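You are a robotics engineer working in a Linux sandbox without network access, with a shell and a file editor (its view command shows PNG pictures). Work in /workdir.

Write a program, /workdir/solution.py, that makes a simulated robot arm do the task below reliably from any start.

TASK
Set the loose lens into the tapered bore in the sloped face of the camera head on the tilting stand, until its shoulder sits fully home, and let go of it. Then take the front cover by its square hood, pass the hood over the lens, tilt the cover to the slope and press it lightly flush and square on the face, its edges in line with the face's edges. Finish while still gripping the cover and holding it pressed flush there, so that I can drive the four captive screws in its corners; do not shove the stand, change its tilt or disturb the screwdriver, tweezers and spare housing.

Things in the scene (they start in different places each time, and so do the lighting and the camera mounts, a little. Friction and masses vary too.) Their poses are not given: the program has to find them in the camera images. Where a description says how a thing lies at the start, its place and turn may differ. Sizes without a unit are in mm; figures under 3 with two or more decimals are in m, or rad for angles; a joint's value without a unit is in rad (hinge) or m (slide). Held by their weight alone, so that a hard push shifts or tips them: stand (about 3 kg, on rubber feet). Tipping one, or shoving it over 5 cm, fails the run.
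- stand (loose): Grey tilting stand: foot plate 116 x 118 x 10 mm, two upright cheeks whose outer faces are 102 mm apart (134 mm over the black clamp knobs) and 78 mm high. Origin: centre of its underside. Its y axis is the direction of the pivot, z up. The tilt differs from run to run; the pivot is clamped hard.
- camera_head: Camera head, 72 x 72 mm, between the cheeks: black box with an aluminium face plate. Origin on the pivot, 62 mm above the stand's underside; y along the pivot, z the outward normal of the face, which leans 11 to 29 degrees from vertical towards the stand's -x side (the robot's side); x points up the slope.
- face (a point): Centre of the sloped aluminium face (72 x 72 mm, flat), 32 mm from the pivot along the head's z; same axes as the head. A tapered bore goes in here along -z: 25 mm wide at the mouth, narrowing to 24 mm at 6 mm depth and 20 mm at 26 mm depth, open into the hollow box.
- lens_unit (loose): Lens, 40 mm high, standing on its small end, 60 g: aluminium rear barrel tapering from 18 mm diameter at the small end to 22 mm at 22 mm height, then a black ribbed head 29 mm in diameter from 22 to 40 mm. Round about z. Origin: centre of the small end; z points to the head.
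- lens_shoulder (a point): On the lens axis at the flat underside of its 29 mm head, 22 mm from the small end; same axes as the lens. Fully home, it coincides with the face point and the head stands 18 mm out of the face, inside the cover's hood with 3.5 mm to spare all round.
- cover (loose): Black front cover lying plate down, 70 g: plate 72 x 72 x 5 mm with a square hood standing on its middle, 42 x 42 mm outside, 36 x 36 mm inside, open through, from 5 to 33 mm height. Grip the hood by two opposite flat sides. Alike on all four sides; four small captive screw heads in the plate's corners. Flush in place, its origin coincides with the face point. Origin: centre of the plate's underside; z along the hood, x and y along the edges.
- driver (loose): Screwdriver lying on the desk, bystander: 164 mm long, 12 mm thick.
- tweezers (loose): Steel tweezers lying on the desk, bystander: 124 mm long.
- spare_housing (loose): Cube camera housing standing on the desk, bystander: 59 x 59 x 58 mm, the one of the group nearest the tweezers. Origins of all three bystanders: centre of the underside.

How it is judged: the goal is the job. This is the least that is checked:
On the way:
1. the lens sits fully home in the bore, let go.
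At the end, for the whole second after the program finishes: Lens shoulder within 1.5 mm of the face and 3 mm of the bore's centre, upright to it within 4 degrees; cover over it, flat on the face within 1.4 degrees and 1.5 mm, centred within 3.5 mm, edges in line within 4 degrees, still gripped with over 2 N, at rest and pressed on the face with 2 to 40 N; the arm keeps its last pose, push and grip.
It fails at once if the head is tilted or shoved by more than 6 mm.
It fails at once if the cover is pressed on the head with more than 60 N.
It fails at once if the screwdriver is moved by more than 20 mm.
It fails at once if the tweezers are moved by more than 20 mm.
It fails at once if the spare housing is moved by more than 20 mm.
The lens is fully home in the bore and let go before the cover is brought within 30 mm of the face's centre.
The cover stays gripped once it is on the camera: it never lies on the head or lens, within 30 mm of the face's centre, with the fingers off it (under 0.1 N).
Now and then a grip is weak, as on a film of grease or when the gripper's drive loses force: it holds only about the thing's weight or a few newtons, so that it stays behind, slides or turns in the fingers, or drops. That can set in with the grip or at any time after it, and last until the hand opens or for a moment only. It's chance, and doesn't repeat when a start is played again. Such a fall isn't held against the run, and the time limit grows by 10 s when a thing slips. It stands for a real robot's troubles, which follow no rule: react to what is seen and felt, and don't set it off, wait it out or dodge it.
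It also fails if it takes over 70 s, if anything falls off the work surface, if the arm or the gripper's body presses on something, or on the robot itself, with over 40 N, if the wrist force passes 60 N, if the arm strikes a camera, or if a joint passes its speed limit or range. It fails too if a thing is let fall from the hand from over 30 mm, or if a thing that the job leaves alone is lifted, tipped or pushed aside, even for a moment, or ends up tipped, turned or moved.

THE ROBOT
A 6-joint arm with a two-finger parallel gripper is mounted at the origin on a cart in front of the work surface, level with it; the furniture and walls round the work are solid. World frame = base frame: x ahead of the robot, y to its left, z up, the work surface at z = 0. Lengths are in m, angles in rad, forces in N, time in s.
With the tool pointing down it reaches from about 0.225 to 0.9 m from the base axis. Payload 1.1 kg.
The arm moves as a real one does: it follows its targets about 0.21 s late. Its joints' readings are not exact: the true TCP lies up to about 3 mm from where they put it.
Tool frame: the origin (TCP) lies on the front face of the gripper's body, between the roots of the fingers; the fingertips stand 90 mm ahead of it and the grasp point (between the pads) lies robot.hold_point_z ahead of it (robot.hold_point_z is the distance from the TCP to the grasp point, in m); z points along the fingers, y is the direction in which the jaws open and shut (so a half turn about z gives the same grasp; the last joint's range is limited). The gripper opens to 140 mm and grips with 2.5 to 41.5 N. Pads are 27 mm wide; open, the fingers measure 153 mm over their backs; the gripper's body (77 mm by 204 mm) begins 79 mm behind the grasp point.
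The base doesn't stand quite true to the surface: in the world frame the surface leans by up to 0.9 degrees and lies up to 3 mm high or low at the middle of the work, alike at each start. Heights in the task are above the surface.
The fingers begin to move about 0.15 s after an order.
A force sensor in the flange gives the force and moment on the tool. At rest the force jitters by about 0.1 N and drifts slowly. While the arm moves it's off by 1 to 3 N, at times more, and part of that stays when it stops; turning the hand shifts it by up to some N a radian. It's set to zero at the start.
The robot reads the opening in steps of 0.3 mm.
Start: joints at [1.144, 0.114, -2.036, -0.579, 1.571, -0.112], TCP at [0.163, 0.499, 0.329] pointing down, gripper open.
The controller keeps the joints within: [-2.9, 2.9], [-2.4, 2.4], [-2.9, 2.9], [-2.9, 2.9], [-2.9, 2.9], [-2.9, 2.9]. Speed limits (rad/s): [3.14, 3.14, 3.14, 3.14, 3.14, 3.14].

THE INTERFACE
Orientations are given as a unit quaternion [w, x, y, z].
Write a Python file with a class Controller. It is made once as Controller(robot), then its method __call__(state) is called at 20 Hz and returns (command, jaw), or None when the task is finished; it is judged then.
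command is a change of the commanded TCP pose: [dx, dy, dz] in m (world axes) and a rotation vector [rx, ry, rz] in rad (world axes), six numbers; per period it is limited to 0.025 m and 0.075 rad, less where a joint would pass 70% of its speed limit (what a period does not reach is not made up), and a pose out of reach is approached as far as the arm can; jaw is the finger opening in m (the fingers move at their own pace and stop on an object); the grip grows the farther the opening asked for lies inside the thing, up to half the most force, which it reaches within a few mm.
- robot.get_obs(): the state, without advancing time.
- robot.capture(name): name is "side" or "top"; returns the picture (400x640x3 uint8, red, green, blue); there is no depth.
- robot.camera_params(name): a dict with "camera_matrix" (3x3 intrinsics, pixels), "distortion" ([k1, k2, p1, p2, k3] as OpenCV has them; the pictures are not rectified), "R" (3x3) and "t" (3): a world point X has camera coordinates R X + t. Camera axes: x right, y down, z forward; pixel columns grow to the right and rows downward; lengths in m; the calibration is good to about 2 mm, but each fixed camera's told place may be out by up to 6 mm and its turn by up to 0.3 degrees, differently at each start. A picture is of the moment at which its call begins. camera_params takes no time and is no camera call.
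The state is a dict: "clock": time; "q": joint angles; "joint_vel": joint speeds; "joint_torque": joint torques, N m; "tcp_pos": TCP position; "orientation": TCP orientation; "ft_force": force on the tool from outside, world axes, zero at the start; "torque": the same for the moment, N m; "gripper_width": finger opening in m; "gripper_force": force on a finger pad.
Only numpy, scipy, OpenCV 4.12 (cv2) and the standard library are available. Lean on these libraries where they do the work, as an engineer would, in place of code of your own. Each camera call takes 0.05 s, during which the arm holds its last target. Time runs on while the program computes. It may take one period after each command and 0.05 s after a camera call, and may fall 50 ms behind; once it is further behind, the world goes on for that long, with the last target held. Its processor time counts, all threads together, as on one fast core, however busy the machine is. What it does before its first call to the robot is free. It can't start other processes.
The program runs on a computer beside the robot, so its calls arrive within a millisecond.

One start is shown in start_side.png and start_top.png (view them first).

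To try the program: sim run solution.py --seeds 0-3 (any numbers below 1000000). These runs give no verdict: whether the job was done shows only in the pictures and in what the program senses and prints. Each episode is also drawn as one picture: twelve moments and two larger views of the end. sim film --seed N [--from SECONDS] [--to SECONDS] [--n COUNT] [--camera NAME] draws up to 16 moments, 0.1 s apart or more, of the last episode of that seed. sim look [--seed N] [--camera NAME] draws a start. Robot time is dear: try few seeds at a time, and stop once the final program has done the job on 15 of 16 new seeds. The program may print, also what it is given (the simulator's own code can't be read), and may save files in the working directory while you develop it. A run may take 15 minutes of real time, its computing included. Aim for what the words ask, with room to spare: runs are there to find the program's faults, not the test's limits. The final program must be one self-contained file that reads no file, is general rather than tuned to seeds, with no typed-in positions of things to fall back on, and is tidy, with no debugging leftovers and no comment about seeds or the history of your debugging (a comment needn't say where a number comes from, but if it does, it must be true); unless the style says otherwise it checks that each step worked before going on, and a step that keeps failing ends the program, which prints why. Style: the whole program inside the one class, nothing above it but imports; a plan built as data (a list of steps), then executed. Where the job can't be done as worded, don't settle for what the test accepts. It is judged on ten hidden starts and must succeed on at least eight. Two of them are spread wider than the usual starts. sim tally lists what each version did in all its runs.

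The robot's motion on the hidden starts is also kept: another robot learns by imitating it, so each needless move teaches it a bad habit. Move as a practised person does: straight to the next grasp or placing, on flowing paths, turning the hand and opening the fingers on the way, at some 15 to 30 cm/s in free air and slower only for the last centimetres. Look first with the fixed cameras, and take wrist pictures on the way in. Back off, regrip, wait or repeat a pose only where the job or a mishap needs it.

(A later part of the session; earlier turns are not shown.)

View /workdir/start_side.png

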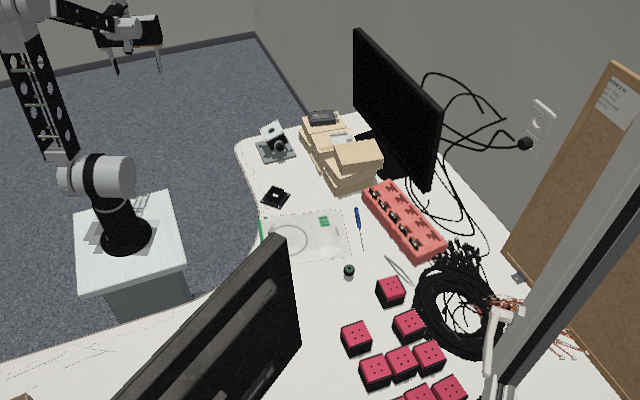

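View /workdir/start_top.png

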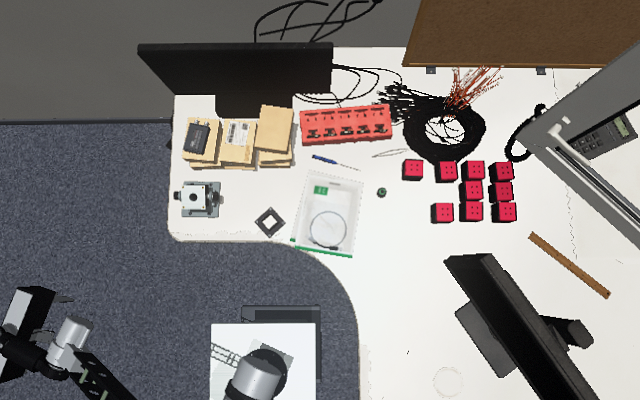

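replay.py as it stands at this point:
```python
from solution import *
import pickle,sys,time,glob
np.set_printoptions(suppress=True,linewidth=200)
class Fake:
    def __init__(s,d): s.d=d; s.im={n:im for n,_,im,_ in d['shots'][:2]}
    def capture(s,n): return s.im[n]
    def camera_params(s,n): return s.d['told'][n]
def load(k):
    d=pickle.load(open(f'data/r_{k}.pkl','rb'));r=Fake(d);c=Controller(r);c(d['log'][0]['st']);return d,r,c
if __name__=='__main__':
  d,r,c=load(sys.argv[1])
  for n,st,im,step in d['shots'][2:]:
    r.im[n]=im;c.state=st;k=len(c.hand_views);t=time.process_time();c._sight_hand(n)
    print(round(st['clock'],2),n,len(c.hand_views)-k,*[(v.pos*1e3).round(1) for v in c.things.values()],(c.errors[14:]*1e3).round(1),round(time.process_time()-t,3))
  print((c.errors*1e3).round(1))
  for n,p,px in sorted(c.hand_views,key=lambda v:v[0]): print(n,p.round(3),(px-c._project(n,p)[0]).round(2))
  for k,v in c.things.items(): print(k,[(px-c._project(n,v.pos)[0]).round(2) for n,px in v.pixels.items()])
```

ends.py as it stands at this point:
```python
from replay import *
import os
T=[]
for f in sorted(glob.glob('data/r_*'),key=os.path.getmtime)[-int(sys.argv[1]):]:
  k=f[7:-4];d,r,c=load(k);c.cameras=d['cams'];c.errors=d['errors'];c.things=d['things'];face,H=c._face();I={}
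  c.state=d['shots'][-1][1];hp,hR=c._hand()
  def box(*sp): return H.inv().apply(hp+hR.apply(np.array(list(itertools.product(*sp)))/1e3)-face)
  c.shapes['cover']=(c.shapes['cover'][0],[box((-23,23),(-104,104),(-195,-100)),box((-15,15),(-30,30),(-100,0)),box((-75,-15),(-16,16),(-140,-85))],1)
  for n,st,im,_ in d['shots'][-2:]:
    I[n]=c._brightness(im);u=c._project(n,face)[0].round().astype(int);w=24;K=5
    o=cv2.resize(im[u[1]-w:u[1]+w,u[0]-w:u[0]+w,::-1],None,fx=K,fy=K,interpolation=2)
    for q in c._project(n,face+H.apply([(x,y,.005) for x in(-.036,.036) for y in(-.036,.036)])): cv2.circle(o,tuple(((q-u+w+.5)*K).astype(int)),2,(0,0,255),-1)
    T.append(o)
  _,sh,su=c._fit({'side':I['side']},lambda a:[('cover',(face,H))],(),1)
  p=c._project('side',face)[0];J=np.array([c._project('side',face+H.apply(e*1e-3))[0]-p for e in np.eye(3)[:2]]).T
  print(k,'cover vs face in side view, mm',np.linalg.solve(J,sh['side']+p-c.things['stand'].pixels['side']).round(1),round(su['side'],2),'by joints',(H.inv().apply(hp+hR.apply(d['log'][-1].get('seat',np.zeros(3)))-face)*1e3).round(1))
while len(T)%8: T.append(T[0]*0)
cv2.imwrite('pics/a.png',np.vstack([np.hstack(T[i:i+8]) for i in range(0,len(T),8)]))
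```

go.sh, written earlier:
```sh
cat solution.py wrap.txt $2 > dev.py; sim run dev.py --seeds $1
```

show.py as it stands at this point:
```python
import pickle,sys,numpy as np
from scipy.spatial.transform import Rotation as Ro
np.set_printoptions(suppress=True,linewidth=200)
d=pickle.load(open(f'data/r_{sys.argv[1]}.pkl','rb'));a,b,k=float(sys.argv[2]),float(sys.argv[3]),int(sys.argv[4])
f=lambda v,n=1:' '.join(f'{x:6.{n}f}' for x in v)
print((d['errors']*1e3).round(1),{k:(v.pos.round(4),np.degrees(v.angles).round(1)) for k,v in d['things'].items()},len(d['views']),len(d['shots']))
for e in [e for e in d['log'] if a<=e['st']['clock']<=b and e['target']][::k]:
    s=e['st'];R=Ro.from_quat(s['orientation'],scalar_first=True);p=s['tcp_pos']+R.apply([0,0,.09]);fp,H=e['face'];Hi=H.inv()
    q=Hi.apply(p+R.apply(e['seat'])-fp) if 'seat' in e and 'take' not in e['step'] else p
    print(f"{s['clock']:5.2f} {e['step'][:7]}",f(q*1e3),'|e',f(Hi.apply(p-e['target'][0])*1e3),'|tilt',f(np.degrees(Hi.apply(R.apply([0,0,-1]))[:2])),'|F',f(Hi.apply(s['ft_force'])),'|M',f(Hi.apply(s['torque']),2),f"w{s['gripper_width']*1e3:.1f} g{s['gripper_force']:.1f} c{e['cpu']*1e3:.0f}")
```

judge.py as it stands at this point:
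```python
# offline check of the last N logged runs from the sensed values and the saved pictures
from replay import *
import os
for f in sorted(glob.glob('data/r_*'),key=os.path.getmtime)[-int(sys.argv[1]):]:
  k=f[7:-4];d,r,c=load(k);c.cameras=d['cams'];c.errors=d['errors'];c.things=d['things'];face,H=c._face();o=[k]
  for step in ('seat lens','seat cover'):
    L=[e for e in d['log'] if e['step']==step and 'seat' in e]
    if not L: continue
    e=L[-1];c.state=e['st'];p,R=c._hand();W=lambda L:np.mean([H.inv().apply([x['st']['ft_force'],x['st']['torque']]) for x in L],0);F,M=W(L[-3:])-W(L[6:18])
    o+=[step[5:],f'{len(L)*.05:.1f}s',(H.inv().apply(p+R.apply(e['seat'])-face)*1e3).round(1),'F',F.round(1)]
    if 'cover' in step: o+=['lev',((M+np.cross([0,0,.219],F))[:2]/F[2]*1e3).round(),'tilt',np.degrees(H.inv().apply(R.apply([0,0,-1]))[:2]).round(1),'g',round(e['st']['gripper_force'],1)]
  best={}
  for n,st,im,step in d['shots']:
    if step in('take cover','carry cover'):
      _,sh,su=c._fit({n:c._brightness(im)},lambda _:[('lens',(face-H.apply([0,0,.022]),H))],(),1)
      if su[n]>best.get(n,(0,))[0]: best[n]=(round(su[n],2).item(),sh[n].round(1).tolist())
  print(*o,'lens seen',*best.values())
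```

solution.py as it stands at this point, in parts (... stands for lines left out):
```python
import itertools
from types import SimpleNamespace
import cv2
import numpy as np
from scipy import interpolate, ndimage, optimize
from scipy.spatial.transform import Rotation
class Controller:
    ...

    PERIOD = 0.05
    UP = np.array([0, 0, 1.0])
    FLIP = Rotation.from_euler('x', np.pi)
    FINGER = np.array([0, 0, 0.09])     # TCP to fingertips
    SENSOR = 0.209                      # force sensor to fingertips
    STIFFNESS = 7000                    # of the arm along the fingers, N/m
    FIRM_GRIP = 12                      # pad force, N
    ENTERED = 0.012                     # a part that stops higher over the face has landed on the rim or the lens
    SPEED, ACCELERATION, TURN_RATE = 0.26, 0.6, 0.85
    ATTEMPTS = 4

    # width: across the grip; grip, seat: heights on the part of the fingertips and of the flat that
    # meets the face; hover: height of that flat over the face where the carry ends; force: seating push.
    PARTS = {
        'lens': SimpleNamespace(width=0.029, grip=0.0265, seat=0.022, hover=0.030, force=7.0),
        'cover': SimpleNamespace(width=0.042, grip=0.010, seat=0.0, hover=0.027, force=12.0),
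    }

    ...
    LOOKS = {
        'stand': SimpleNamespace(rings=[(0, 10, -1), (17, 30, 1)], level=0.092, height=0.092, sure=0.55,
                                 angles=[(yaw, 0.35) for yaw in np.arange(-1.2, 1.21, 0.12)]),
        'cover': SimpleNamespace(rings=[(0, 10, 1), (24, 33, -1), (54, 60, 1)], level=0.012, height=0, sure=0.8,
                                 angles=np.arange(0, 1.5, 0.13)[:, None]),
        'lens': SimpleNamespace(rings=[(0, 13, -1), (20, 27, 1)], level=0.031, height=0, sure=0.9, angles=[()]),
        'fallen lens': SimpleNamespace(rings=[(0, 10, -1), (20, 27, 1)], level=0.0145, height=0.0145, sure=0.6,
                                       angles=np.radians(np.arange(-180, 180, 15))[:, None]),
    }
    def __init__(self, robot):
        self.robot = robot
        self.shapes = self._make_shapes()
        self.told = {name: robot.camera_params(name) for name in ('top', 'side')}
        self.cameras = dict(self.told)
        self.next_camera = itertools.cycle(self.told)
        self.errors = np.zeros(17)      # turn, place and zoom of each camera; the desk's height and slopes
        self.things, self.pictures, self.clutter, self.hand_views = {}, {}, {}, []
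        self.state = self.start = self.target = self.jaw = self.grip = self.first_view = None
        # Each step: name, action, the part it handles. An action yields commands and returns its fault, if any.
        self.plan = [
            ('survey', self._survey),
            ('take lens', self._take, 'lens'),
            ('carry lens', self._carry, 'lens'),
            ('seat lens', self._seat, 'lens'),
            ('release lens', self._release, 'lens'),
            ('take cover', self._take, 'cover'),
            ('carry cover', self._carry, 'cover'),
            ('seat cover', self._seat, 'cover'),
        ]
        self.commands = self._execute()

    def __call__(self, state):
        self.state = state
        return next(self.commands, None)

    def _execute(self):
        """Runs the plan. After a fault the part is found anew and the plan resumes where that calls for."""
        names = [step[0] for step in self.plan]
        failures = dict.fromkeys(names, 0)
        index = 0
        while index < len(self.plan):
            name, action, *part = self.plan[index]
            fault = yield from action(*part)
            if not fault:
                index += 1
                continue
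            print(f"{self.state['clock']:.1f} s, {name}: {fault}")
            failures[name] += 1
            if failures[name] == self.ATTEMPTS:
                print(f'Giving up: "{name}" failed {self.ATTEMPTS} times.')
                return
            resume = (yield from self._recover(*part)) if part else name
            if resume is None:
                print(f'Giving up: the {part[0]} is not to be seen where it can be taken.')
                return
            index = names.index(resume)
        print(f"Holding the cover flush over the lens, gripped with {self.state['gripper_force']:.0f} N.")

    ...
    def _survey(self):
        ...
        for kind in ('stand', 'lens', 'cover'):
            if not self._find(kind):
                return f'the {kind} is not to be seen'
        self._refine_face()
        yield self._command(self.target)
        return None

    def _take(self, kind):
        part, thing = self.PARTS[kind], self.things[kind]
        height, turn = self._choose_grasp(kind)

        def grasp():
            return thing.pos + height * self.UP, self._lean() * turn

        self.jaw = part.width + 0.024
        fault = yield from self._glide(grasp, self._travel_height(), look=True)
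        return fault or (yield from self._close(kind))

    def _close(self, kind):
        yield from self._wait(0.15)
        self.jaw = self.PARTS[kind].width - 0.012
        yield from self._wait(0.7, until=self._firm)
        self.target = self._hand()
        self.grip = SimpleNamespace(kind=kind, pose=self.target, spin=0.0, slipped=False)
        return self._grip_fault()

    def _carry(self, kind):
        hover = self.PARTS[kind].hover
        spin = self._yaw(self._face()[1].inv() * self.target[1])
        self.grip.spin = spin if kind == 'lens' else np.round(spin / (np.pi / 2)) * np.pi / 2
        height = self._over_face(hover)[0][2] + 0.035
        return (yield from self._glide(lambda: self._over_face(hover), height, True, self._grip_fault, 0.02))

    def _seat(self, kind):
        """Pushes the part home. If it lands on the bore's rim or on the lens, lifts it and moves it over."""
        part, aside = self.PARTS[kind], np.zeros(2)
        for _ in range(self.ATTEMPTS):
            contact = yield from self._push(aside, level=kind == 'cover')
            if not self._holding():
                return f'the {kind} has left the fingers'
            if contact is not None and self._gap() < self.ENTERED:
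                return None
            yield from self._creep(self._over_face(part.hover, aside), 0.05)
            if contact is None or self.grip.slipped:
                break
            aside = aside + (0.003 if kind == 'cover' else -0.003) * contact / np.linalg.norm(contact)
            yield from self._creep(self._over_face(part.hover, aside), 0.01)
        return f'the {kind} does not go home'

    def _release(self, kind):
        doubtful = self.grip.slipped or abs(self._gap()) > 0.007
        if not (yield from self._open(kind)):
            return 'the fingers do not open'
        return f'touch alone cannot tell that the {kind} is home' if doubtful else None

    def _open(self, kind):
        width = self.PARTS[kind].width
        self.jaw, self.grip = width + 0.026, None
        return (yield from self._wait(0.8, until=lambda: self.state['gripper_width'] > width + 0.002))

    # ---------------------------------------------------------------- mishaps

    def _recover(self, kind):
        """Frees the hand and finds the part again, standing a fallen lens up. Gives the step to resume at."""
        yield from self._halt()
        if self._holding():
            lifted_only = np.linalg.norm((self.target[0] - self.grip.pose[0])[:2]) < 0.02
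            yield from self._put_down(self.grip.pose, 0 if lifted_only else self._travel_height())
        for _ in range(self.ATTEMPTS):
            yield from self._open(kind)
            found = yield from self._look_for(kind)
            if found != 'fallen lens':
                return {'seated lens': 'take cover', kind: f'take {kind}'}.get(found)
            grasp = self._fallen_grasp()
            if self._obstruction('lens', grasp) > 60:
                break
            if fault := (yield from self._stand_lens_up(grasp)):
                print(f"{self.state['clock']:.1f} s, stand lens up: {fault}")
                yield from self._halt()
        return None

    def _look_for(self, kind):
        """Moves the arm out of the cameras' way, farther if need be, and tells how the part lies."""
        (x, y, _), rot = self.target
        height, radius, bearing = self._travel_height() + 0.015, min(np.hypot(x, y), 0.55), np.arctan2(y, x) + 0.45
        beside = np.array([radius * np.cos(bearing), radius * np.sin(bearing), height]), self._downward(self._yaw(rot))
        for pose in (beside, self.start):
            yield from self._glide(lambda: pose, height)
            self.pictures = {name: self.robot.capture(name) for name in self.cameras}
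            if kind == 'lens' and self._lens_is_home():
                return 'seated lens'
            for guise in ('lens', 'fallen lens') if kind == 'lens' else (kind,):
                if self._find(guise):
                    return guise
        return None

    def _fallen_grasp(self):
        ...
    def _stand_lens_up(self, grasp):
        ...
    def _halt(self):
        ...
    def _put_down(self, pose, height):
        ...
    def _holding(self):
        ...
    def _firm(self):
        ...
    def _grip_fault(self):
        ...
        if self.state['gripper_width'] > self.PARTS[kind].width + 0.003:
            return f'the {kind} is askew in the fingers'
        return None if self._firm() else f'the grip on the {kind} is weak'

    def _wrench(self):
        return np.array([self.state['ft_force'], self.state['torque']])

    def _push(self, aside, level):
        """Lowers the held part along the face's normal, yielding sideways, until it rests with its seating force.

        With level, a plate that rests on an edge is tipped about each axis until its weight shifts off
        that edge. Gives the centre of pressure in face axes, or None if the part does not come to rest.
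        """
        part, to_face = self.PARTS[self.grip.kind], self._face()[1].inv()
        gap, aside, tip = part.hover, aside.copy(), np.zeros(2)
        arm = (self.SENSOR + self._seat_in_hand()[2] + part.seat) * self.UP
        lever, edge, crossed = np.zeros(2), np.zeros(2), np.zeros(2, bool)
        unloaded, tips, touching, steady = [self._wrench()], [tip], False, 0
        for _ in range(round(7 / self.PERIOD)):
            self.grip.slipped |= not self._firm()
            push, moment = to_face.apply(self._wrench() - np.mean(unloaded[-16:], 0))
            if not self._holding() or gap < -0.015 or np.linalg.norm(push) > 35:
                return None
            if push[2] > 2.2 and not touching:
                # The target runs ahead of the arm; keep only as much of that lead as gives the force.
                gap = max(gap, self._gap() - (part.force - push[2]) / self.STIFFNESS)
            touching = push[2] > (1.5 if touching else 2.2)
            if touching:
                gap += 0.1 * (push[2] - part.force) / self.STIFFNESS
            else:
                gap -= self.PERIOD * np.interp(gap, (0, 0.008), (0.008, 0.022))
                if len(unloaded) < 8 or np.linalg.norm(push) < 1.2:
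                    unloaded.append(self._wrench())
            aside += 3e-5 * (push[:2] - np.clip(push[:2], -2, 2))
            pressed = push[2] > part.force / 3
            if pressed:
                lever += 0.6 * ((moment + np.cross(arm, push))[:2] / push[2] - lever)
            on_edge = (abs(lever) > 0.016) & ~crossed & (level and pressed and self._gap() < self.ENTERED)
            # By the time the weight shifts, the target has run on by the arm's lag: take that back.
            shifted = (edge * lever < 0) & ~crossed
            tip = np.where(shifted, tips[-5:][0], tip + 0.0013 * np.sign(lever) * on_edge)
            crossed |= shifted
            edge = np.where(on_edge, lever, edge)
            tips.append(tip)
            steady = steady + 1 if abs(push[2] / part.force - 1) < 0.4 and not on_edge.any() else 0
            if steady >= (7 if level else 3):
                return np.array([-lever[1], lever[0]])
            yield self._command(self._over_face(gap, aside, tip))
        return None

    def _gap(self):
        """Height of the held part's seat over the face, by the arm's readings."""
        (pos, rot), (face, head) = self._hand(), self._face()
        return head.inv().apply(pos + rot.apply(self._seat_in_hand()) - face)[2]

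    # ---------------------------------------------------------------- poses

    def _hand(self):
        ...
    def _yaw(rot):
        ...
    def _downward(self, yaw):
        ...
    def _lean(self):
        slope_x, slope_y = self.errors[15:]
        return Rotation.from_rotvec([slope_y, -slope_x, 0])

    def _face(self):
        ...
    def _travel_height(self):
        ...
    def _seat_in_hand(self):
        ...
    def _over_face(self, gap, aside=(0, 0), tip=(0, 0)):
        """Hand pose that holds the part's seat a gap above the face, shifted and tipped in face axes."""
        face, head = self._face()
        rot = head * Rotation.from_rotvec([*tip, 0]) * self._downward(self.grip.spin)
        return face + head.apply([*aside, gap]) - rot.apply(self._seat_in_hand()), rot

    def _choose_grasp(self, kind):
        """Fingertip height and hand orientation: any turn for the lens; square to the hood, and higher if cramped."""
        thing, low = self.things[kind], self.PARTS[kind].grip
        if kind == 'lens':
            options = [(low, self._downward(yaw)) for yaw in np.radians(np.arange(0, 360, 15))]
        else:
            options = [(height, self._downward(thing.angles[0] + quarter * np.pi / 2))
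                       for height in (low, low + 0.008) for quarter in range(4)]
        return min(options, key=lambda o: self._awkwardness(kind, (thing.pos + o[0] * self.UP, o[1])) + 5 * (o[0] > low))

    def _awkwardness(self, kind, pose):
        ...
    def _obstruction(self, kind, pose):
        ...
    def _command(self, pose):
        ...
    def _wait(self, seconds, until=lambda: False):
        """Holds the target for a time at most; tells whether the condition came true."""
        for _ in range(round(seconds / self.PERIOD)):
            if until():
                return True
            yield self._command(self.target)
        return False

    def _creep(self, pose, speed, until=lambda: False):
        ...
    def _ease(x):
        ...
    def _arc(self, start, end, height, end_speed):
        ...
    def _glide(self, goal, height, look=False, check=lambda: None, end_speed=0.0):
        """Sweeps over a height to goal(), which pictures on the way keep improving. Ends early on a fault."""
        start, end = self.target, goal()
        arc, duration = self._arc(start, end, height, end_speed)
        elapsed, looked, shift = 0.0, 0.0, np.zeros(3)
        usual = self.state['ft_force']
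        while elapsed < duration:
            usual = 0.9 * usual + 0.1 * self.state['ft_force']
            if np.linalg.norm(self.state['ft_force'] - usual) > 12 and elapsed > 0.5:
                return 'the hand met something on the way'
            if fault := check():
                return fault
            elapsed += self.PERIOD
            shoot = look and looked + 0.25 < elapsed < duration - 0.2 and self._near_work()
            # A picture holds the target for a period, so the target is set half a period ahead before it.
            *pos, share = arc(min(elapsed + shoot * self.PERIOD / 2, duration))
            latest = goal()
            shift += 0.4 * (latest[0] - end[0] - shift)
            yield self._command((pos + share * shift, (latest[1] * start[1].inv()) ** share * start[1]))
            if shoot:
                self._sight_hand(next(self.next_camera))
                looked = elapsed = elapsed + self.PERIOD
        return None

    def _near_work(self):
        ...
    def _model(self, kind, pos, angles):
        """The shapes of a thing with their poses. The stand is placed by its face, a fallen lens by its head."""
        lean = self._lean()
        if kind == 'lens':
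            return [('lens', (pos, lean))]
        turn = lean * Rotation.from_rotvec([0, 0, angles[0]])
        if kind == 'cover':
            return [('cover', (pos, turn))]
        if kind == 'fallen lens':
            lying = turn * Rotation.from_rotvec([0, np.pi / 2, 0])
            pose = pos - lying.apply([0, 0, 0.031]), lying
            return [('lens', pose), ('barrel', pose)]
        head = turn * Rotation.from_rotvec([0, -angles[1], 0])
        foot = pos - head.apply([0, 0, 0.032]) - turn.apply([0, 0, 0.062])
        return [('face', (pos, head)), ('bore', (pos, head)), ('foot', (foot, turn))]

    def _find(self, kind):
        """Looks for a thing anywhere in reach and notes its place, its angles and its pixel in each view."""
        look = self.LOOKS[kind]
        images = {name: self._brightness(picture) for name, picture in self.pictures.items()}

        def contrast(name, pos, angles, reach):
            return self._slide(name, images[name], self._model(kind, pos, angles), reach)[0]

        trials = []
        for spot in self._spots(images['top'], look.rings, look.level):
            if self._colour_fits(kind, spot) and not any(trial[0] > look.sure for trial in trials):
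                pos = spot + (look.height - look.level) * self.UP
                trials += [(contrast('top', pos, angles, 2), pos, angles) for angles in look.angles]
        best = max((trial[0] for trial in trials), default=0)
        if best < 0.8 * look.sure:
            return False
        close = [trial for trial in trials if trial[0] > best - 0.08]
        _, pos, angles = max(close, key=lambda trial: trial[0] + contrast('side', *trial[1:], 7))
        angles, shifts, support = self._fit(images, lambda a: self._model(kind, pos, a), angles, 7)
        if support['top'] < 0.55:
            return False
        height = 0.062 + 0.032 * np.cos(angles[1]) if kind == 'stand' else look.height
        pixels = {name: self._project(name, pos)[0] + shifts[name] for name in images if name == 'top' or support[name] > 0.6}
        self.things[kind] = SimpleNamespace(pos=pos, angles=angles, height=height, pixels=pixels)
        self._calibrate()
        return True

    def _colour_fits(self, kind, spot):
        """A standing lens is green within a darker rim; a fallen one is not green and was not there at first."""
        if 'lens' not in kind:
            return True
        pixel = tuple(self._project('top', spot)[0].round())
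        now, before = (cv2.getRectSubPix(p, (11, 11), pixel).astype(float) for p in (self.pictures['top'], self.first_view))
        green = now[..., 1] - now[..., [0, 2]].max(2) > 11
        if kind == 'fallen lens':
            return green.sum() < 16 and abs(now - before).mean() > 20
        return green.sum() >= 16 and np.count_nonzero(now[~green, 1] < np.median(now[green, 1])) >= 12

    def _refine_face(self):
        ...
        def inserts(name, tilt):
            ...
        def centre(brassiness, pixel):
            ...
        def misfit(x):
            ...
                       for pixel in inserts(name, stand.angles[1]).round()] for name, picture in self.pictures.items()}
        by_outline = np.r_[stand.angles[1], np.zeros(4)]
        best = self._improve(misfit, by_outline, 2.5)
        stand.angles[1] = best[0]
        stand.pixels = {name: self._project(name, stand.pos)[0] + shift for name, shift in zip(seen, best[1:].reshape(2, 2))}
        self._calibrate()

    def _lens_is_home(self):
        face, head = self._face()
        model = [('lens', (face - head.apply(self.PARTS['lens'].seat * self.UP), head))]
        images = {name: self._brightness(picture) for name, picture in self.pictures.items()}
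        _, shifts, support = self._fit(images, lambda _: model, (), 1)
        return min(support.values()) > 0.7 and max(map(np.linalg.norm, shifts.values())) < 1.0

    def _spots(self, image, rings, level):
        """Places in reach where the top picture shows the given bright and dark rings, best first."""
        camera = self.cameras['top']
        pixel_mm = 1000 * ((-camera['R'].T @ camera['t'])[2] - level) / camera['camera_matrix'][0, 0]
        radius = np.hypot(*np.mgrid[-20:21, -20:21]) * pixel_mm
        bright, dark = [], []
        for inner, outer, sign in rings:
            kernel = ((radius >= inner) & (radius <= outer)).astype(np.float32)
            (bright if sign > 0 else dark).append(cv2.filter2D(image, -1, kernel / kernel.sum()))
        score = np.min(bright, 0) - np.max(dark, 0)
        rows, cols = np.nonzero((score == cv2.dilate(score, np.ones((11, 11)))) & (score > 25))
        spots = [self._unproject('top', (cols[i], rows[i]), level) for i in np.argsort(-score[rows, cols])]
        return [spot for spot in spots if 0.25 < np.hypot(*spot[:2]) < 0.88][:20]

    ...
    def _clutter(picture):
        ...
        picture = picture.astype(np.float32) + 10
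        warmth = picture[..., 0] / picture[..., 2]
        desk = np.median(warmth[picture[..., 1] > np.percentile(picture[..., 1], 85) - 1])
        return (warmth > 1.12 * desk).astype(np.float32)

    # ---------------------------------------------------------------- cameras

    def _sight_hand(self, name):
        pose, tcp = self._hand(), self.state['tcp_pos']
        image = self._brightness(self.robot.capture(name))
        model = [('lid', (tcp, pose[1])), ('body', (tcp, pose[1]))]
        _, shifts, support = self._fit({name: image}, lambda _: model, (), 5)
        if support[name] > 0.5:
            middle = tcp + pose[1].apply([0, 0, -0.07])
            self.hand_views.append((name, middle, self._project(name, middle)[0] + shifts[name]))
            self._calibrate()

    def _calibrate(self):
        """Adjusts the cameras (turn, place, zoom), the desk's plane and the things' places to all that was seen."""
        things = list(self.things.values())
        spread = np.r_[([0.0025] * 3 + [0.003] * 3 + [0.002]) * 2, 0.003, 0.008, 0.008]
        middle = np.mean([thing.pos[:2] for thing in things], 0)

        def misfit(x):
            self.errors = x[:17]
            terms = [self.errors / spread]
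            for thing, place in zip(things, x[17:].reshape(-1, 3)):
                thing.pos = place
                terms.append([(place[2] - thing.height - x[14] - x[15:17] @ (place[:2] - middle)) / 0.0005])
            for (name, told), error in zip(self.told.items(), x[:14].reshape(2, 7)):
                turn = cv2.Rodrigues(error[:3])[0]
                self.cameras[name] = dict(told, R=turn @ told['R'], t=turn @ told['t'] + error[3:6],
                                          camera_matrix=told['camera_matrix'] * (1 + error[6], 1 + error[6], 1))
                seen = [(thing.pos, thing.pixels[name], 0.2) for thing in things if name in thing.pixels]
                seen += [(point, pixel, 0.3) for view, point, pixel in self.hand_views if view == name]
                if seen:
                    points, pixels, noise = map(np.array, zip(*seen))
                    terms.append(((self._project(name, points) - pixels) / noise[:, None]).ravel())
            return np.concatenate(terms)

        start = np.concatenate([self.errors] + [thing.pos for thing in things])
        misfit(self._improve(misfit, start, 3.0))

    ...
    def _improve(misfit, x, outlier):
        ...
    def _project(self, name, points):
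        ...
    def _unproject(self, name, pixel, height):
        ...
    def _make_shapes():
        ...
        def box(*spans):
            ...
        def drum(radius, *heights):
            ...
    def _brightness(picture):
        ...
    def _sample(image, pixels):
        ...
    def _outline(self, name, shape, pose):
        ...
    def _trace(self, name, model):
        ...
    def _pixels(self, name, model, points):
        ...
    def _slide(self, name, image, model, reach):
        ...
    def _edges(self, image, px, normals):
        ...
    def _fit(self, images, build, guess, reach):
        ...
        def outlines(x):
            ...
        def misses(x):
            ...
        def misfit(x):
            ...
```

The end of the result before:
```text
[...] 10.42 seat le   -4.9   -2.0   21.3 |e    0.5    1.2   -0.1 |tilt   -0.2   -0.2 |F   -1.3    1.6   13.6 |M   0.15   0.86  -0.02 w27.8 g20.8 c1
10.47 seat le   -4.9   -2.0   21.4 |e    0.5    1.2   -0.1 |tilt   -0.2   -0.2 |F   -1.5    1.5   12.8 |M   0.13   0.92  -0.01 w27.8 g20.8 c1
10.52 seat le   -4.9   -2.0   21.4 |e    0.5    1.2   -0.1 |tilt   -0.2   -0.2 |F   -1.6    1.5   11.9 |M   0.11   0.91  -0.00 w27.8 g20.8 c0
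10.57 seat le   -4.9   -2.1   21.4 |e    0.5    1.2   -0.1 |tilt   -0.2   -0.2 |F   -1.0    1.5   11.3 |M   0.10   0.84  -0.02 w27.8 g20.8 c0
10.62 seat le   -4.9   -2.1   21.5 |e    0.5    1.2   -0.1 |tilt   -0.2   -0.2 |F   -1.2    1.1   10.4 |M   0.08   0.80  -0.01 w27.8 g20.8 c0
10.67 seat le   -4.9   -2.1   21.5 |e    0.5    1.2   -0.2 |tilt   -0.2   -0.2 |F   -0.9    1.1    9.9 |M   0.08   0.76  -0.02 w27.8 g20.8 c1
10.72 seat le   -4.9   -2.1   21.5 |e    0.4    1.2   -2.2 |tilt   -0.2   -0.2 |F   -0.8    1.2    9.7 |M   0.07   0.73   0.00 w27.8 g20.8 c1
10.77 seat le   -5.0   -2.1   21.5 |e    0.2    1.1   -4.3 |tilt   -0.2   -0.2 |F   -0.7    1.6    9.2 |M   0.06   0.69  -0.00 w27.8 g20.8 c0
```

```bash
cd /workdir; python3 - <<'E'
s=open('solution.py').read()
def rep(a,b):
    global s
    assert a in s,a
    s=s.replace(a,b)
def between(a,b,new):
    global s
    i=s.index(a);j=s.index(b,i);s=s[:i]+new+s[j:]
between("        self.errors = np.zeros(17)","    def _execute",'''        self.errors = np.zeros(18)      # turn, place and zoom of each camera; desk height and slopes; picture lag
        self.things, self.pictures, self.clutter, self.hand_views = {}, {}, {}, []
        self.state = self.previous = self.start = self.target = self.jaw = self.grip = self.first_view = None
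        self.aim = np.zeros(2)          # where on the face, in its axes, a part is set down
        self.lens_unconfirmed = False
        # Each step: name, action, the part it handles. An action yields commands and returns its fault, if any.
        self.plan = [
            ('survey', self._survey),
            ('reach lens', self._reach, 'lens'),
            ('grip lens', self._close, 'lens'),
            ('carry lens', self._carry, 'lens'),
            ('seat lens', self._seat, 'lens'),
            ('release lens', self._release, 'lens'),
            ('reach cover', self._reach, 'cover'),
            ('confirm lens', self._confirm, 'lens'),
            ('grip cover', self._close, 'cover'),
            ('carry cover', self._carry, 'cover'),
            ('seat cover', self._seat, 'cover'),
        ]
        self.commands = self._execute()

    def __call__(self, state):
        self.previous, self.state = self.state, state
        return next(self.commands, None)

''')
rep("def _take(self","def _reach(self")
rep('''        fault = yield from self._glide(grasp, self._travel_height(), look=True)
        return fault or (yield from self._close(kind))
''','''        return (yield from self._glide(grasp, self._travel_height(), look=True))
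''')
rep('''        yield from self._wait(0.15)
        self.jaw = self.PARTS[kind].width - 0.012
''','''        yield from self._wait(0.15)
        yield from self._move_jaw(self.PARTS[kind].width - 0.012)
''')
rep(", spin=0.0, slipped=False)",", spin=0.0)")
between("    def _seat(self","    # ---------------------------------------------------------------- mishaps",'''    def _seat(self, kind):
        """Pushes the part home. If it lands on the bore's rim or on the lens, lifts it and tries close by."""
        hover, centre = self.PARTS[kind].hover, self.aim
        for offset in self.SEARCH:
            if any(offset):
                self.aim = centre + offset
                yield from self._creep(self._over_face(hover), 0.02)
            rested = yield from self._push(level=kind == 'cover')
            if not self._holding():
                break
            if rested and self._seat_place()[2] < self.ENTERED:
                return None
            yield from self._creep(self._over_face(hover), 0.05)
            if not (rested and self._firm()):
                break
        self.aim = centre
        return self._grip_fault() or f'the {kind} does not go home'

    def _release(self, kind):
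        # The bore has guided the lens, so its place tells where to aim the cover.
        self.aim = 0.6 * self._seat_place()[:2] - (self.GIVE, 0)
        if not (yield from self._open(kind)):
            return 'the fingers do not open'
        self.lens_unconfirmed = True
        return None

    def _confirm(self, kind):
        """Checks, without moving, that a picture taken on the way showed the lens home in the bore."""
        yield from ()
        return f'the {kind} was not seen home in the bore' if self.lens_unconfirmed else None

    def _open(self, kind):
        width, self.grip = self.PARTS[kind].width, None
        yield from self._move_jaw(max(self.jaw, width + 0.026))
        return (yield from self._wait(0.8, until=lambda: self.state['gripper_width'] > width + 0.002))

    def _move_jaw(self, opening):
        """Orders an opening, and sights the resting hand in the time the fingers take to start."""
        self.jaw = opening
        for name in self.cameras:
            yield self._command(self.target)
            self._sight_hand(name)

''')
rep("        for _ in range(self.ATTEMPTS):\n            yield from self._open(kind)","        if kind == 'lens':\n            self.lens_unconfirmed = False\n        for _ in range(self.ATTEMPTS):\n            yield from self._open(kind)")
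rep("'take cover', kind: f'take {kind}'","'reach cover', kind: f'reach {kind}'")
rep("self._lens_is_home():","any(self._lens_is_home(*view) for view in self.pictures.items()):")
between("    def _lens_is_home","    def _spots",'''    def _lens_is_home(self, name, picture):
        """Whether the outline of the lens's head stands where it would in the bore, within the bore's play."""
        face, head = self._face()
        model = [('lens', (face - head.apply(self.PARTS['lens'].seat * self.UP), head))]
        _, shifts, support = self._fit({name: self._brightness(picture)}, lambda _: model, (), 1)
        return support[name] > 0.7 and np.linalg.norm(shifts[name]) < 1.3

''')
rep("def _push(self, aside, level)","def _push(self, level)")
rep("Gives the centre of pressure in face axes, or None if the part does not come to rest.","Tells whether the part came to rest.")
rep("part.hover, aside.copy(), np.zeros(2)","part.hover, np.zeros(2), np.zeros(2)")
rep("            self.grip.slipped |= not self._firm()\n","")
rep("round(7 / self.PERIOD)","round(10 / self.PERIOD)")
rep("gap < -0.015 or np.linalg.norm(push) > 35:\n                return None","gap < -0.02 or np.linalg.norm(push) > 35:\n                return False")
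rep('''                return np.array([-lever[1], lever[0]])
            yield self._command(self._over_face(gap, aside, tip))
        return None''','''                return True
            yield self._command(self._over_face(gap, aside, tip))
        return False''')
rep('''    def _gap(self):
        """Height of the held part's seat over the face, by the arm's readings."""''','''    def _seat_place(self):
        """Place of the held part's seat in the face's frame, by the arm's readings."""''')
rep("self._seat_in_hand()) - face)[2]","self._seat_in_hand()) - face)")
rep("self._gap()","self._seat_place()[2]")
rep("head.apply([*aside, gap])","head.apply([*(self.aim + aside), gap])")
rep("    FIRM_GRIP =","    GIVE = 0.001                        # how far the arm gives up the slope under the cover's seating force\n    FIRM_GRIP =")
rep("    ATTEMPTS = 4\n","    ATTEMPTS = 4\n    SEARCH = [(0, 0)] + [(0.004 * np.cos(a), 0.004 * np.sin(a)) for a in np.radians([0, 120, 240, 180, 60, 300])]\n")
rep("looked + 0.25 < elapsed < duration - 0.2 and","elapsed > looked + 0.25 and")
between("    def _sight_hand","    def _calibrate",'''    def _sight_hand(self, name):
        """Takes a picture, notes where the hand's body shows in it, and looks out for the seated lens."""
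        picture = self.robot.capture(name)
        tcp, rot = self.state['tcp_pos'], self._hand()[1]
        velocity = (tcp - self.previous['tcp_pos']) / (self.state['clock'] - self.previous['clock'])
        model = [('lid', (tcp, rot)), ('body', (tcp, rot))]
        reach = 2 if sum(view[0] == name for view in self.hand_views) >= 2 else 5
        _, shifts, support = self._fit({name: self._brightness(picture)}, lambda _: model, (), reach)
        if support[name] > 0.45:
            middle = tcp + rot.apply([0, 0, -0.07])
            self.hand_views.append((name, middle, velocity, self._project(name, middle)[0] + shifts[name]))
            self._calibrate()
        if self.lens_unconfirmed and self._lens_is_home(name, picture):
            self.lens_unconfirmed = False

''')
rep("0.003, 0.008, 0.008]","0.003, 0.008, 0.008, 0.01]");rep("x[:17]","x[:18]");rep("x[17:].reshape","x[18:].reshape");rep("self.errors[15:]","self.errors[15:17]")
rep("[(point, pixel, 0.3) for view, point, pixel in self.hand_views if view == name]","[(point - x[17] * velocity, pixel, 0.18 + 0.6 * np.linalg.norm(velocity))\n                         for view, point, velocity, pixel in self.hand_views if view == name]")
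open('solution.py','w').write(s)
E
sed -i "s/'take' not in e\['step'\]/e['step'][:4] in ('carr','seat')/" show.py; sed -i "s/'take cover','carry cover'/'reach cover',/" judge.py; sed -i "s/c._take/c._reach/" clear.py
cat > t10.py <<'E'
from replay import *
for f in glob.glob('data/r_*'):
  d=pickle.load(open(f,'rb'))
  if len(d['things'])<3: continue
  c=Controller(Fake(d));c.cameras=d['cams'];c.errors[:17]=d['errors'][:17];c.things=d['things']
  print(f[7:-4],'after:',''.join(n[0] if c._lens_is_home(n,im) else '.' for n,_,im,st in d['shots'] if st in('take cover','reach cover')),' before:',''.join(n[0] if c._lens_is_home(n,im) else '.' for n,_,im,st in d['shots'] if st in('survey','take lens','reach lens','carry lens')))
E
python3 t10.py
```

```text
151981 after: s..t.tst  before: t.t...t.t.t..
172366 after: .st.t.  before: t.t.t.t.t...t.t.t.t.t.t...t.
159961 after: .st.t  before: t.t.t.t.t.t.t.t.
141841 after: .s..t  before: t.t.t.t.t.t.t.t.t.t.
148128 after: s.st.t.t  before: t.t.t.t.t..
145246 after: .s......ts..ts  before: t.t.t.t.t.t.t.
165157 after: sts.s..  before: t.t.t.t.t.t.t.t.t.t.t.t.t.t
157566 after: .s.stst  before: t.t...t.t.t.t.t.t.
148946 after: ...t.tst  before: t.t.....t....
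167507 after: ..t.t.tsst.ts  before: t.t.t...t...
140750 after: s.s...s  before: .....................
155003 after: .s.s..t  before: t.t.t.t.t.t.t.t.t.t.
181508 after: .s..t  before: t.t.t.t.t.t.t.t.t.t.
196258 after:   before: ..............
181057 after:   before: ............
153205 after: s.st.tst  before: t.t...t.t..
152652 after: ....t.t.t  before: t.t.t...t.t.t.
143031 after: ...t.tsts  before: t.t...t.t.t..
178762 after: s.s.s.st  before: .....................
141419 after: ...ststst  before: t.t.t...t...
159014 after: s.st.t.tsststs  before: t.t.t...t.t...t.t..
143662 after: ...st.  before: t.t...t.t.t.t.t...
186963 after: ..t.t.tsts  before: t.t.....t...
191893 after: s..t.t  before: ...................................
149366 after: s.s....t  before: t.t.t.t.t.t.t.t..
163756 after: ..stst.ts  before: t.t.t...t.t..
```

```bash
cd /workdir; python3 - <<'E'
s=open('solution.py').read()
def between(a,b,new):
    global s
    i=s.index(a);j=s.index(b,i);s=s[:i]+new+s[j:]
between("    def _lens_is_home","    def _spots",'''    def _lens_is_home(self, name, picture):
        """Whether the lens's green ring and outline show where they would in the bore, within the bore's play."""
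        face, head = self._face()
        if self._green(self._patch(name, picture, face + head.apply(0.018 * self.UP))).sum() < 6:
            return False
        model = [('lens', (face - head.apply(self.PARTS['lens'].seat * self.UP), head))]
        _, shifts, support = self._fit({name: self._brightness(picture)}, lambda _: model, (), 1)
        return support[name] > 0.65 and np.linalg.norm(shifts[name]) < 1.5

    def _patch(self, name, picture, point):
        return cv2.getRectSubPix(picture, (11, 11), tuple(self._project(name, point)[0].round())).astype(float)

    @staticmethod
    def _green(patch):
        return patch[..., 1] - patch[..., [0, 2]].max(2) > 11

''')
between("        pixel = tuple(self._project('top', spot)","        if kind == 'fallen lens':\n            return green",'''        now, before = (self._patch('top', picture, spot) for picture in (self.pictures['top'], self.first_view))
        green = self._green(now)
''')
s=s.replace("        return patch[..., 1] - patch[..., [0, 2]].max(2) > 11","        \"\"\"Mask of the green pixels, leaving out bright ones, which may only be tinted by the light.\"\"\"\n        return (patch[..., 1] - patch[..., [0, 2]].max(2) > 11) & (patch[..., 0] < 0.88 * patch[..., 1])")
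open('solution.py','w').write(s)
E
python3 t10.py; sed -i '/^d,r,c=load(165157)/,$d' t8.py; python3 t8.py | awk '{print $1,$5,$9,$10,$11}' | paste - - - - - -; bash go.sh 200-207 | grep -v -e printed -e drawn; python3 judge.py 8; python3 ends.py 8
```

View /workdir/pics/a.png

```text
151981 after: s.st.tst  before: .............
172366 after: .st.t.  before: ............................
159961 after: .stst  before: ................
141841 after: .stst  before: ....................
148128 after: s.st.t.t  before: ...........
145246 after: .s.s....ts..ts  before: ..............
165157 after: sts.s..  before: ...........................
157566 after: .s.stst  before: ..................
148946 after: .t.t.tst  before: .............
167507 after: ..t.t.tsst.ts  before: ............
140750 after: s.s...s  before: .....................
155003 after: .s.s..t  before: ....................
181508 after: .s..t  before: ....................
196258 after:   before: ..............
181057 after:   before: ............
153205 after: s.st.tst  before: ...........
152652 after: .........  before: ..............
143031 after: st.t.tsts  before: .............
178762 after: s.s.s.st  before: .....................
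141419 after: ....tstst  before: ............
159014 after: s.st.t.tsststs  before: ...................
143662 after: ...st.  before: ..................
186963 after: ..t.t.tsts  before: ............
191893 after: s.st.t  before: ...................................
149366 after: s.s....t  before: .................
163756 after: ..stst.ts  before: .............
0 0.94:0.78/1.00 35 38 1	1 0.93:1.00/0.97 29 27 1	2 0.94:1.00/0.83 36 34 1	3 0.98:1.00/1.00 32 39 1	4 0.97:1.00/1.00 42 29 1	5 0.97:1.00/0.97 32 36 1
6 0.94:1.00/1.00 31 44 1	7 0.97:0.88/0.98 35 43 1	8 0.97:1.00/1.00 36 36 1	9 0.95:1.00/0.97 29 37 1	10 0.96:1.00/0.95 32 38 1	11 0.98:1.00/0.97 30 33 1
12 0.90:1.00/0.80 22 46 2	13 0.88:0.91/1.00 32 35 1	14 0.97:1.00/0.98 36 31 1	15 0.97:1.00/0.75 36 35 1	16 0.93:1.00/1.00 35 35 1	17 0.95:0.91/1.00 34 36 1
18 0.96:1.00/1.00 31 34 1	19 0.97:1.00/0.64 34 35 1	20 0.96:0.94/1.00 35 42 1	21 0.96:1.00/0.77 28 49 1	22 0.98:1.00/0.93 33 40 1	23 0.97:1.00/0.97 32 27 1
24 0.97:1.00/0.45 33 36 1	25 0.96:1.00/1.00 32 30 1	26 0.96:1.00/0.95 27 37 1	27 0.97:1.00/1.00 33 39 1	28 0.98:1.00/1.00 34 33 1	29 0.95:1.00/0.97 38 33 1
30 0.96:1.00/0.26 35 26 1	31 0.95:1.00/1.00 31 35 1	32 0.97:0.97/0.93 34 37 1	33 0.97:0.97/0.75 36 35 1	34 0.90:0.94/0.97 24 39 1	35 0.95:1.00/1.00 27 41 1
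36 0.98:1.00/0.97 35 36 1	37 0.97:0.84/1.00 34 42 1	38 0.93:1.00/1.00 32 41 1	39 0.98:1.00/0.91 30 38 1	40 0.97:1.00/1.00 28 40 1	41 0.98:1.00/1.00 30 39 1
42 0.96:1.00/0.97 34 35 1	43 0.95:1.00/0.97 32 40 1	44 0.98:1.00/0.93 30 38 1	45 0.97:1.00/0.93 35 29 1	46 0.97:1.00/0.97 31 31 1	47 0.98:1.00/1.00 36 32 1
48 0.94:0.97/1.00 32 31 1	49 0.97:1.00/1.00 33 37 1	50 0.98:1.00/0.95 35 36 1	51 0.92:0.88/0.98 25 47 1	52 0.92:0.94/1.00 31 40 1	53 0.97:1.00/1.00 32 30 1
54 0.96:1.00/1.00 29 39 1	55 0.94:0.91/0.95 32 33 1	56 0.93:0.97/1.00 32 46 1	57 0.92:0.97/0.55 34 39 1	58 0.96:1.00/0.97 32 37 1	59 0.95:0.91/0.98 34 40 1
60 0.97:1.00/1.00 36 40 1	61 0.98:1.00/1.00 33 34 1	62 0.95:0.91/0.57 26 43 1	63 0.95:1.00/1.00 30 39 1	64 0.98:1.00/0.95 31 37 1	65 0.92:1.00/1.00 28 32 1
66 0.97:1.00/1.00 32 42 1	67 0.91:0.97/0.94 28 38 1	68 0.86:1.00/0.97 33 39 1	69 0.96:0.97/1.00 32 40 1	70 0.97:1.00/0.95 30 36 1	
seed 200: ran (18.75 s, 0.2 s of it while the program computed)
  peaks (forces smoothed over 0.04 s; joint_speed as a share of its limit): {'wrist_N': 14.23, 'joint_speed': 0.27}
    Holding the cover flush over the lens, gripped with 21 N.
    log 189998
seed 201: ran (19.33 s, 0.13 s of it while the program computed)
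  peaks (forces smoothed over 0.04 s; joint_speed as a share of its limit): {'wrist_N': 13.89, 'joint_speed': 0.33}
    Holding the cover flush over the lens, gripped with 21 N.
    log 127792
seed 202: ran (19.41 s, 0.16 s of it while the program computed)
  peaks (forces smoothed over 0.04 s; joint_speed as a share of its limit): {'wrist_N': 11.86, 'joint_speed': 0.44}
    Holding the cover flush over the lens, gripped with 21 N.
    log 184503
seed 203: ran (20.59 s, 0.19 s of it while the program computed)
  peaks (forces smoothed over 0.04 s; joint_speed as a share of its limit): {'wrist_N': 17.79, 'joint_speed': 0.27}
    Holding the cover flush over the lens, gripped with 21 N.
    log 166079
seed 204: ran (19.48 s, 0.18 s of it while the program computed)
  peaks (forces smoothed over 0.04 s; joint_speed as a share of its limit): {'wrist_N': 10.29, 'joint_speed': 0.26}
    Holding the cover flush over the lens, gripped with 21 N.
    log 167972
seed 205: ran (19.42 s, 0.12 s of it while the program computed)
  peaks (forces smoothed over 0.04 s; joint_speed as a share of its limit): {'wrist_N': 12.06, 'joint_speed': 0.29}
    Holding the cover flush over the lens, gripped with 21 N.
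    log 143708
seed 206: ran (19.07 s, 0.17 s of it while the program computed)
  peaks (forces smoothed over 0.04 s; joint_speed as a share of its limit): {'wrist_N': 15.86, 'joint_speed': 0.38}
    Holding the cover flush over the lens, gripped with 21 N.
    log 181387
seed 207: ran (18.75 s, 0.15 s of it while the program computed)
  peaks (forces smoothed over 0.04 s; joint_speed as a share of its limit): {'wrist_N': 13.91, 'joint_speed': 0.33}
    Holding the cover flush over the lens, gripped with 21 N.
    log 148981
8 run
184503 lens 2.2s [0.5 0.6 1.1] F [-3.8 -0.6  9.7] cover 2.4s [2.  1.2 0.8] F [-2.5  0.6 11.8] lev [-35.   9.] tilt [-1.  -0.4] g 20.7 lens seen (1.0, [-0.5, 0.5]) (1.0, [-0.1, 0.8])
127792 lens 2.2s [-0.4  0.1  0.8] F [-2.6 -0.4  9. ] cover 2.0s [-0.6  0.5  0.1] F [-3.7 -1.1 14.1] lev [-1.  9.] tilt [-0.2 -0.1] g 20.7 lens seen (0.97, [0.2, 0.7]) (1.0, [-0.4, 0.6])
189998 lens 2.4s [0.2 0.5 0.3] F [-2.5 -0.8  9.5] cover 2.4s [1.7 0.9 0.3] F [-1.3  1.4 13.2] lev [ 1. 29.] tilt [-0.8  0. ] g 20.7 lens seen (0.94, [-0.5, 0.6]) (1.0, [0.2, 0.8])
166079 lens 2.2s [ 0.2  0.7 -0.7] F [-3.4 -1.   8.9] cover 3.1s [0.7 0.8 1.1] F [-2.8 -0.2 11.6] lev [ 21. -21.] tilt [0.4 0.3] g 20.7 lens seen (1.0, [-0.1, -0.3]) (0.84, [-0.0, -0.3])
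167972 lens 1.8s [-0.2  0.7  0.7] F [-1.6 -0.   4.6] cover 2.2s [1.2 0.9 0.5] F [-1.9  0.3 10.1] lev [-22.  19.] tilt [-0.7 -0.2] g 20.7 lens seen (0.94, [-0.3, -0.4]) (1.0, [-0.3, -0.4])
143708 lens 2.0s [-0.3  0.5 -0.8] F [-1.5 -0.5  5.5] cover 2.4s [0.6 0.6 0.1] F [-1.7 -1.9 10.1] lev [29. -1.] tilt [0.3 0.2] g 20.7 lens seen (0.4, [1.2, -0.0]) (0.97, [-0.4, 0.7])
148981 lens 2.4s [-0.6 -0.3  0.5] F [-2.3  0.3  9.6] cover 2.7s [0.9 0.  0.2] F [-0.6 -1.4 13.7] lev [ 5. 32.] tilt [-1.4  0.2] g 20.7 lens seen (0.88, [0.4, 0.5]) (0.97, [-0.5, 0.6])
181387 lens 2.5s [-0.7  0.4 -0.8] F [-2.3 -1.3  9.6] cover 2.2s [-0.3  0.6  0.7] F [-3.3 -0.6 15.2] lev [ 9. 12.] tilt [-0.4  0. ] g 20.7 lens seen (0.94, [-0.3, 1.1]) (0.87, [-0.6, 0.3])
184503 cover vs face in side view, mm [2.7 1.9] 0.92 by joints [2.  1.2 0.8]
127792 cover vs face in side view, mm [-1.4  0.9] 0.91 by joints [-0.6  0.5  0.1]
189998 cover vs face in side view, mm [1.5 1.8] 0.98 by joints [1.7 0.9 0.3]
166079 cover vs face in side view, mm [1.1 2.1] 0.9 by joints [0.7 0.8 1.1]
167972 cover vs face in side view, mm [0.8 2.4] 0.87 by joints [1.2 0.9 0.5]
143708 cover vs face in side view, mm [0.1 0.7] 0.82 by joints [0.7 0.6 0.1]
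148981 cover vs face in side view, mm [-0.2  1.3] 0.96 by joints [0.9 0.  0.2]
181387 cover vs face in side view, mm [-2.3  2. ] 0.91 by joints [-0.3  0.6  0.7]
```

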